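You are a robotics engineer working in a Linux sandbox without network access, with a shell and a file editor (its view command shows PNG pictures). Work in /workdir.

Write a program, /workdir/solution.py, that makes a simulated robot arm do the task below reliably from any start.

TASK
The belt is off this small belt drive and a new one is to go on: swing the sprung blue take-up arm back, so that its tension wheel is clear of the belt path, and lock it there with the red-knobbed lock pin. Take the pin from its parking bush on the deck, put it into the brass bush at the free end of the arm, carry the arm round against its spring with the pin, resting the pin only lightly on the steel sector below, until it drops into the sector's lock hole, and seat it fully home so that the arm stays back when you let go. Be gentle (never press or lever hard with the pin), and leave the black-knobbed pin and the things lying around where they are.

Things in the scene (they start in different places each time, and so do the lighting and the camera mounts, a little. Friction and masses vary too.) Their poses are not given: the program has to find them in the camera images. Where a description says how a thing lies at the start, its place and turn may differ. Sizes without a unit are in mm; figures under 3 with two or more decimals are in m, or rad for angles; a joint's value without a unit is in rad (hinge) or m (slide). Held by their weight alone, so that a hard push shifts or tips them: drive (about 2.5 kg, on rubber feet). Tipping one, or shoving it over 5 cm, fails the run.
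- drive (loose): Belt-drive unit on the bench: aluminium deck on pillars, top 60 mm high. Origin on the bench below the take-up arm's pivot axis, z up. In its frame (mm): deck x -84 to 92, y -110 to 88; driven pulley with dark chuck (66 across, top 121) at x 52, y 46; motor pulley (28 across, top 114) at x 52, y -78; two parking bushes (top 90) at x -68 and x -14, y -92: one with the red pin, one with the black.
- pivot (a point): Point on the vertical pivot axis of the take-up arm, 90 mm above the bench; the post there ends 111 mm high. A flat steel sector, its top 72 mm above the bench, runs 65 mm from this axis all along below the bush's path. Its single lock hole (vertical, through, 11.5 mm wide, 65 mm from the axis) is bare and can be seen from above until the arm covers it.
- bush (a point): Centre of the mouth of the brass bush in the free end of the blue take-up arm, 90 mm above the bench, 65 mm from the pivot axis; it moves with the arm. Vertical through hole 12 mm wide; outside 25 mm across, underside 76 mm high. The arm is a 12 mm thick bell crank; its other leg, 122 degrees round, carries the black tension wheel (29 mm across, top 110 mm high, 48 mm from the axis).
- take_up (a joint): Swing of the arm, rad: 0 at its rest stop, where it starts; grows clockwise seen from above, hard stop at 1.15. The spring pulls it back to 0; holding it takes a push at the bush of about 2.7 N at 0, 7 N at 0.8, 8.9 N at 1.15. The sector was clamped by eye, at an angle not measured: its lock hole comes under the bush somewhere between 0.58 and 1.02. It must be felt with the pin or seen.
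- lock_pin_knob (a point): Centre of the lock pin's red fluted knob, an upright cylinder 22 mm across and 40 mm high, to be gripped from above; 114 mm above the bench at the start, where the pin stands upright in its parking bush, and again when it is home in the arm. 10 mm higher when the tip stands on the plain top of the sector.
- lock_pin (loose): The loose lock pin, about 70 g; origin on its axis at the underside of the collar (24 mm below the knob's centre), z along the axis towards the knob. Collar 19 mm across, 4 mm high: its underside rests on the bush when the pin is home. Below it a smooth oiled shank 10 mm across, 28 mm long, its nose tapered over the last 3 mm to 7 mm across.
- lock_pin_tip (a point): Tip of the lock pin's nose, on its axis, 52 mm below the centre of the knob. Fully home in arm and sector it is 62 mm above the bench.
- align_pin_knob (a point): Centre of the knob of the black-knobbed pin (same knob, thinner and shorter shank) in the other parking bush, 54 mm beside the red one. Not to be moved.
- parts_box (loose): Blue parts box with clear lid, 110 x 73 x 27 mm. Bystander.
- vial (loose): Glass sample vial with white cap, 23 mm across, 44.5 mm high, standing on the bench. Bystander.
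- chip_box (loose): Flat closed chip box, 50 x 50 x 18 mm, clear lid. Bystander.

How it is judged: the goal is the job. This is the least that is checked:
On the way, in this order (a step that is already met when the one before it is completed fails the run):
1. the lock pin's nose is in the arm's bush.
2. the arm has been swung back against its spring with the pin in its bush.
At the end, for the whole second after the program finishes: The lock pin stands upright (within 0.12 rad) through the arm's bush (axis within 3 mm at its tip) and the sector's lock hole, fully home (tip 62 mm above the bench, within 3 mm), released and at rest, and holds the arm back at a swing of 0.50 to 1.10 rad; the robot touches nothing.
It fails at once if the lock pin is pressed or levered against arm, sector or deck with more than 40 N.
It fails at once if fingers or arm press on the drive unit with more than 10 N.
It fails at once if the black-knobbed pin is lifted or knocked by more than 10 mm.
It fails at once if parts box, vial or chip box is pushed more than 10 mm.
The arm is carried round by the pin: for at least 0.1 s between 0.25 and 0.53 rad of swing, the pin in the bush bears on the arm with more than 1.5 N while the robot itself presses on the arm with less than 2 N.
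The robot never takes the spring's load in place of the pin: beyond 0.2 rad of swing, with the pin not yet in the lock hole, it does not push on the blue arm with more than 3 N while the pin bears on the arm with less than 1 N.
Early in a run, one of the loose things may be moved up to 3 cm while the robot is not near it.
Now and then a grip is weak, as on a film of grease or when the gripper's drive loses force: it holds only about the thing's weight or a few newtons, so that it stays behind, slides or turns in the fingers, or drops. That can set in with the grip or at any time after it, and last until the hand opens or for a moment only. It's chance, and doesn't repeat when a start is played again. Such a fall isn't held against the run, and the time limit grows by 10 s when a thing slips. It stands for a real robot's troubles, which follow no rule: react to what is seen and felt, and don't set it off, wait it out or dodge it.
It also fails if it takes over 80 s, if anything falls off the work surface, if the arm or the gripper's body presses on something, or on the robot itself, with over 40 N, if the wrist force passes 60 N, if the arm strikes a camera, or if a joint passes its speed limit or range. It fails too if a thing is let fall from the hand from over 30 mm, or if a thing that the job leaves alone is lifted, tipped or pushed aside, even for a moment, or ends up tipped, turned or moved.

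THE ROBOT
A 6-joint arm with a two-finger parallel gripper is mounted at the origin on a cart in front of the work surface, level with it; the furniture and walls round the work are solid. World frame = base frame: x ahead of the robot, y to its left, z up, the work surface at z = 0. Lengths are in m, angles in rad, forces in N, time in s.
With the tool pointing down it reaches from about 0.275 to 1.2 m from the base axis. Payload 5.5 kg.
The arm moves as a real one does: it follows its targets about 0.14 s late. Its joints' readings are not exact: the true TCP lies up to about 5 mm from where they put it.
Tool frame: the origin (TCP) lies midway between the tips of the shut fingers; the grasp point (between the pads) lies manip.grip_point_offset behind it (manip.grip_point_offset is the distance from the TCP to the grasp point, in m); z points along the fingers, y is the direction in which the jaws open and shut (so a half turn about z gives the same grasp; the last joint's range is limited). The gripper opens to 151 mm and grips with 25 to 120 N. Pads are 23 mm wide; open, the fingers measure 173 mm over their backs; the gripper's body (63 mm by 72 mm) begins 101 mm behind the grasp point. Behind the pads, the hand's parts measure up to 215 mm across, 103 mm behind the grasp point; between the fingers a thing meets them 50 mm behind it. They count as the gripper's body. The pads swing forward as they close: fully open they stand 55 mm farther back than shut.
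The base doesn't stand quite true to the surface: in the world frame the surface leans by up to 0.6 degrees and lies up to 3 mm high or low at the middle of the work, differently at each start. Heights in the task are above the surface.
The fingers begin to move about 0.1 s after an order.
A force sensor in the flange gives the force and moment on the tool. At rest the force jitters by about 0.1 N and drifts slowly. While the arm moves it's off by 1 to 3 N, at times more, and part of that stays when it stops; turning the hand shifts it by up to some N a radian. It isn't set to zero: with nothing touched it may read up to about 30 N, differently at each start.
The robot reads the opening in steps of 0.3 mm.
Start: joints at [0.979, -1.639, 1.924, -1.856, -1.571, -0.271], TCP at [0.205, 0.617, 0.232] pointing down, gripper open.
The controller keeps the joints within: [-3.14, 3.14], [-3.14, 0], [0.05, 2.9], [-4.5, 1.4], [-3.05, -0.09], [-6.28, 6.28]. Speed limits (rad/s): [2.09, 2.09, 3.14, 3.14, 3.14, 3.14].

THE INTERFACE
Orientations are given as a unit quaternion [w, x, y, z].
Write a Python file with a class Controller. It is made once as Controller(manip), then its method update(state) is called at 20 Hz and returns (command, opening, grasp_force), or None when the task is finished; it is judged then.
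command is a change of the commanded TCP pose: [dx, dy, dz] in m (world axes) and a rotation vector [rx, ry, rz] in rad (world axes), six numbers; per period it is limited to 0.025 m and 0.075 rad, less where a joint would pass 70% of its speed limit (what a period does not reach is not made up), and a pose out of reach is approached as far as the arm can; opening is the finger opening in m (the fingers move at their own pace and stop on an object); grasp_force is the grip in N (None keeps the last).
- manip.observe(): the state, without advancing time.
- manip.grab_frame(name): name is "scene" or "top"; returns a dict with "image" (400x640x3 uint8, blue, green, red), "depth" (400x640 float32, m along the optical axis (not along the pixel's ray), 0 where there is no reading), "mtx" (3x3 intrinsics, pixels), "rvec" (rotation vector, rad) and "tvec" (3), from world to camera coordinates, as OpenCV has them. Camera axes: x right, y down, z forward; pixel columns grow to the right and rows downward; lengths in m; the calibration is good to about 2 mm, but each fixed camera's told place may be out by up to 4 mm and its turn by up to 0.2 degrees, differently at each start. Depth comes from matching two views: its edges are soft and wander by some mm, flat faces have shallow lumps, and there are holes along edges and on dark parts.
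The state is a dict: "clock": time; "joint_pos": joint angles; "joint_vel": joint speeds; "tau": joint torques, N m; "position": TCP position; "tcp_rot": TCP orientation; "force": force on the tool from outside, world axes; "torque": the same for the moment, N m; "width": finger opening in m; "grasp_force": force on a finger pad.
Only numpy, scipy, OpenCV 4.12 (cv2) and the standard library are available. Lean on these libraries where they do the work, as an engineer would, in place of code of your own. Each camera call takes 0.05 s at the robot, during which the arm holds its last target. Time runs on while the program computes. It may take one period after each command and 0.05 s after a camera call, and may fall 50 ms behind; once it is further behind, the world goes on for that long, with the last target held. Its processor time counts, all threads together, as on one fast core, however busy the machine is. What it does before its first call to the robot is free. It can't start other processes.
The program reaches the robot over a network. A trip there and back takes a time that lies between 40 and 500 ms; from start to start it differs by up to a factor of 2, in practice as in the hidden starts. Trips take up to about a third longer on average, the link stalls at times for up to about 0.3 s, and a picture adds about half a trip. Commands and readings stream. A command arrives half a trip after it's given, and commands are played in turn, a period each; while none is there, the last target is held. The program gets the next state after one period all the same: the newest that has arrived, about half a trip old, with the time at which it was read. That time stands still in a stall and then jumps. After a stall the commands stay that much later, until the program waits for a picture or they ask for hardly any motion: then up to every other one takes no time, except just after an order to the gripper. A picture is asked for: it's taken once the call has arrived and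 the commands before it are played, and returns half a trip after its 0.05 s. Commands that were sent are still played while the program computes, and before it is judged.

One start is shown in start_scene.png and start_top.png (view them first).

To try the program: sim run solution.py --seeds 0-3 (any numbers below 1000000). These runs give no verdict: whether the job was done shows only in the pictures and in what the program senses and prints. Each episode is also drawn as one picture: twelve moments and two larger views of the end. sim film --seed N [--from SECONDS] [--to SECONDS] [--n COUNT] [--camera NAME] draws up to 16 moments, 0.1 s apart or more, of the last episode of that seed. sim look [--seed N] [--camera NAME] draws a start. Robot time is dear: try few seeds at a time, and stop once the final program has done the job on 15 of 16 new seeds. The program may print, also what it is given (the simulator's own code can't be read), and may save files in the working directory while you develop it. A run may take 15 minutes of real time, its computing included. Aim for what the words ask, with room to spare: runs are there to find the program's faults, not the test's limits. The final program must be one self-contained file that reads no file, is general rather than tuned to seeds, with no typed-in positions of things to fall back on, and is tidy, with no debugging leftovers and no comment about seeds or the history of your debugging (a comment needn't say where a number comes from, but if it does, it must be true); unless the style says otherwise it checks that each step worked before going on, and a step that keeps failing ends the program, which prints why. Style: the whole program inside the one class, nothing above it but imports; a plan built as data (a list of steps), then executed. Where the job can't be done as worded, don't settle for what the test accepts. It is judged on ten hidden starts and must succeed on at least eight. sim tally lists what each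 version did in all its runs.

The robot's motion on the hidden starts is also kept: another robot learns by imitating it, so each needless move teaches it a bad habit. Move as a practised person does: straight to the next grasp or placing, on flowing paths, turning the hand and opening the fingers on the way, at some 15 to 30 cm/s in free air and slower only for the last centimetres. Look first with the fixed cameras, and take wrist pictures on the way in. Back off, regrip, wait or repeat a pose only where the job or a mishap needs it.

View /workdir/start_scene.png

View /workdir/start_top.png

```bash
cd /workdir; ls -la; sim --help; sim run --help; sim look --help; sim film --help; nproc; python3 -c "import cv2,scipy,numpy;print(cv2.__version__)"; python3 -c "import matplotlib"
```

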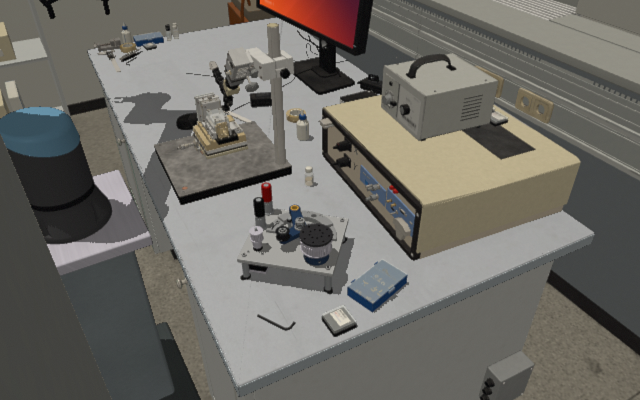

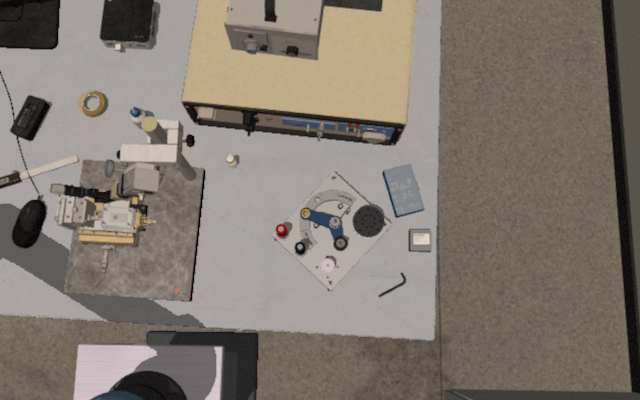

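```text
total 740
drwxr-xr-x  3 agent agent   4096 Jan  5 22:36 .
drwxr-xr-x 23 root  root    4096 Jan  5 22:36 ..
drwxr-xr-x  2 agent agent   4096 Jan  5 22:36 pics
-rw-r--r--  1 agent agent 345439 Jan  1  1970 start_scene.png
-rw-r--r--  1 agent agent 394135 Jan  1  1970 start_top.png
usage: sim [-h] {run,look,film,tally} ...

positional arguments:
  {run,look,film,tally}

options:
  -h, --help            show this help message and exit
usage: sim run [-h] [--seeds SEEDS] [--film] program

positional arguments:
  program

options:
  -h, --help     show this help message and exit
  --seeds SEEDS
  --film
usage: sim look [-h] [--seed SEED] [--camera CAMERA]

options:
  -h, --help       show this help message and exit
  --seed SEED
  --camera CAMERA
usage: sim film [-h] [--seed SEED] [--from START] [--to STOP] [--n N]
                [--camera CAMERA]

options:
  -h, --help       show this help message and exit
  --seed SEED
  --from START
  --to STOP
  --n N
  --camera CAMERA
4
4.12.0
Traceback (most recent call last):
  File "<string>", line 1, in <module>
    import matplotlib
ModuleNotFoundError: No module named 'matplotlib'
```

```bash
cd /workdir; mkdir -p data; cat > probe.py <<'E'
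import numpy as np, pickle, time, os
class Controller:
    def __init__(s, m):
        s.m=m; s.n=0; s.d={'st':[], 'fr':[]}
        print([a for a in dir(m) if not a.startswith('_')], m.grip_point_offset)
    def update(s, st):
        s.n+=1; s.d['st'].append(st)
        if s.n==1: print(st)
        if s.n in (1,6):
            for c in ('top','scene'):
                f=s.m.grab_frame(c); s.d['fr'].append(f); print(c, s.m.observe()['clock'])
        print(round(st['clock'],3),end=' ')
        if s.n>10:
            pickle.dump(s.d,open('data/p%d.pkl'%len(os.listdir('data')),'wb')); return None
        return np.zeros(6),0.15,None
E
sim run probe.py --seeds 0-5; ls data pics
```

```text
seed 0: ran (2.56 s)
  peaks (forces smoothed over 0.04 s; joint_speed as a share of its limit): {'wrist_N': 0.1, 'joint_speed': 0.0}
  printed:
    ['MotionError', 'grab_frame', 'grip_point_offset', 'observe'] 0.018
    {'clock': 0.0, 'joint_pos': array([ 0.97899882, -1.63870039,  1.92420214, -1.85629975, -1.57080015,
           -0.27100291]), 'joint_vel': array([ 9.64343930e-04, -5.33074542e-04, -2.09236338e-03, -8.10616769e-04,
           -1.40083062e-03,  8.91022555e-05]), 'tau': array([ 3.15443064e-02, -4.12736491e+01, -4.70341582e+01, -4.51577758e+00,
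           -1.93007091e-02,  1.16275936e-02]), 'position': array([0.20497209, 0.61685139, 0.23200966]), 'tcp_rot': array([1.50262555e-06, 8.10962616e-01, 5.85097971e-01, 1.45075092e-06]), 'force': array([  9.29503484,  18.0971425 , -30.3275176 ]), 'torque': array([ 0.45636007, -0.56104404, -0.1941117 ]), 'grasp_force': 0.0, 'width': 0.1507}
    top 0.125
    scene 0.2667
    0.0 0.35 0.383 0.45 0.5 top 0.7167
    scene 0.9167
    0.542 0.958 1.008 1.067 1.108 1.158 
seed 1: ran (2.5 s)
  peaks (forces smoothed over 0.04 s; joint_speed as a share of its limit): {'wrist_N': 0.09, 'joint_speed': 0.0}
  printed:
    ['MotionError', 'grab_frame', 'grip_point_offset', 'observe'] 0.018
    {'clock': 0.0, 'joint_pos': array([ 0.97900016, -1.63869912,  1.92420013, -1.85630089, -1.57079973,
           -0.27099929]), 'joint_vel': array([-0.0003044 ,  0.00024007, -0.00136052, -0.00032625,  0.00164889,
            0.00162197]), 'tau': array([-4.23617707e-01, -4.05127422e+01, -4.71713176e+01, -4.54259527e+00,
            2.39400181e-03,  2.72122953e-02]), 'position': array([0.20497204, 0.61685312, 0.23201034]), 'tcp_rot': array([9.82733659e-07, 8.10963282e-01, 5.85097048e-01, 2.25207115e-06]), 'force': array([  2.7590836 , -17.08706023,  -7.8158959 ]), 'torque': array([-0.18745649,  0.06698378, -0.20128392]), 'grasp_force': 0.0, 'width': 0.1507}
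    top 0.1167
    scene 0.275
    0.0 0.325 0.383 0.433 0.467 top 0.7
    scene 0.8583
    0.533 0.917 0.958 0.992 1.067 1.117 
seed 2: ran (2.69 s)
  peaks (forces smoothed over 0.04 s; joint_speed as a share of its limit): {'wrist_N': 0.1, 'joint_speed': 0.0}
  printed:
    ['MotionError', 'grab_frame', 'grip_point_offset', 'observe'] 0.018
    {'clock': 0.0, 'joint_pos': array([ 0.97900217, -1.63869905,  1.92420101, -1.85629973, -1.57080128,
           -0.27099833]), 'joint_vel': array([-0.00065014, -0.00078511,  0.00112232,  0.00066847,  0.00121026,
           -0.00138501]), 'tau': array([ 1.41897815e-01, -4.15218144e+01, -4.70004268e+01, -4.50897369e+00,
           -1.40312447e-02, -2.10312072e-02]), 'position': array([0.20497078, 0.6168524 , 0.23200957]), 'tcp_rot': array([2.07281515e-06, 8.10962973e-01, 5.85097476e-01, 1.53345485e-06]), 'force': array([ -0.6928908 ,  -6.64728233, -25.98221889]), 'torque': array([ 0.22043881,  0.35700861, -0.09609647]), 'grasp_force': 0.0, 'width': 0.1507}
    top 0.225
    scene 0.4083
    0.0 0.458 0.483 0.558 0.608 top 0.8417
    scene 1.0333
    0.658 1.083 1.133 1.183 1.233 1.275 
seed 3: ran (2.38 s)
  peaks (forces smoothed over 0.04 s; joint_speed as a share of its limit): {'wrist_N': 0.09, 'joint_speed': 0.0}
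  printed:
    ['MotionError', 'grab_frame', 'grip_point_offset', 'observe'] 0.018
    {'clock': 0.0, 'joint_pos': array([ 0.97900081, -1.63869934,  1.92419973, -1.85629986, -1.57079783,
           -0.27100012]), 'joint_vel': array([-0.00095155,  0.00097459, -0.00035256,  0.00125429, -0.00156217,
           -0.00084822]), 'tau': array([ 5.31873275e-01, -4.16632349e+01, -4.69861151e+01, -4.47283139e+00,
            2.79062548e-02, -4.27771150e-03]), 'position': array([0.2049709 , 0.61685352, 0.23201062]), 'tcp_rot': array([1.58581467e-07, 8.10962846e-01, 5.85097651e-01, 1.73611253e-06]), 'force': array([ 8.49164289, -0.1266827 ,  0.61226368]), 'torque': array([-0.00339411, -0.11079482, -0.05497019]), 'grasp_force': 0.0, 'width': 0.1507}
    top 0.1
    scene 0.2333
    0.0 0.292 0.342 0.392 0.442 top 0.6333
    scene 0.7667
    0.492 0.817 0.867 0.908 0.967 1.017 
seed 4: ran (2.58 s)
  peaks (forces smoothed over 0.04 s; joint_speed as a share of its limit): {'wrist_N': 0.11, 'joint_speed': 0.0}
  printed:
    ['MotionError', 'grab_frame', 'grip_point_offset', 'observe'] 0.018
    {'clock': 0.0, 'joint_pos': array([ 0.97900053, -1.63869916,  1.9242005 , -1.85629874, -1.57079954,
           -0.27100014]), 'joint_vel': array([-0.00015556,  0.00051993,  0.00046753, -0.00186091,  0.0001232 ,
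            0.00029754]), 'tau': array([-3.19479314e-01, -4.05925365e+01, -4.71885881e+01, -4.53427364e+00,
           -4.52596009e-02, -1.59593972e-02]), 'position': array([0.20497116, 0.61685236, 0.23200986]), 'tcp_rot': array([1.32185492e-06, 8.10962925e-01, 5.85097542e-01, 1.06061485e-06]), 'force': array([-21.02884069,  -1.67462883,  -6.40929646]), 'torque': array([ 0.02269661,  0.65648262, -0.23366229]), 'grasp_force': 0.0, 'width': 0.1507}
    top 0.15
    scene 0.3167
    0.0 0.35 0.425 0.475 0.517 top 0.7583
    scene 0.925
    0.567 0.983 1.025 1.058 1.125 1.175 
seed 5: ran (2.64 s)
  peaks (forces smoothed over 0.04 s; joint_speed as a share of its limit): {'wrist_N': 0.1, 'joint_speed': 0.0}
  printed:
    ['MotionError', 'grab_frame', 'grip_point_offset', 'observe'] 0.018
    {'clock': 0.0, 'joint_pos': array([ 0.97900098, -1.63870056,  1.92420031, -1.85630207, -1.57079926,
           -0.2710018 ]), 'joint_vel': array([ 0.00055019,  0.0020282 , -0.00116004, -0.00154477,  0.0004447 ,
           -0.00020863]), 'tau': array([ 4.70347015e-02, -4.16200770e+01, -4.70306159e+01, -4.48346261e+00,
           -5.60349765e-02,  1.35694344e-02]), 'position': array([0.20497155, 0.61685364, 0.23201126]), 'tcp_rot': array([3.36893939e-07, 8.10962308e-01, 5.85098397e-01, 3.31502536e-06]), 'force': array([  4.23776185, -21.32098562,  -4.13399671]), 'torque': array([-1.26566685, -0.42521811,  0.8877511 ]), 'grasp_force': 0.0, 'width': 0.1507}
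    top 0.1083
    scene 0.4667
    0.0 0.517 0.575 0.625 0.658 top 0.875
    scene 1.0167
    0.7 1.067 1.117 1.167 1.225 1.258 
seed 0 drawn, picture: /workdir/pics/film_6_0.png
seed 1 drawn, picture: /workdir/pics/film_6_1.png
seed 2 drawn, picture: /workdir/pics/film_6_2.png
seed 3 drawn, picture: /workdir/pics/film_6_3.png
seed 4 drawn, picture: /workdir/pics/film_6_4.png
seed 5 drawn, picture: /workdir/pics/film_6_5.png
6 run
data:
p0.pkl
p1.pkl
p2.pkl
p3.pkl
p4.pkl
p5.pkl

pics:
film_6_0.png
film_6_1.png
film_6_2.png
film_6_3.png
film_6_4.png
film_6_5.png
```

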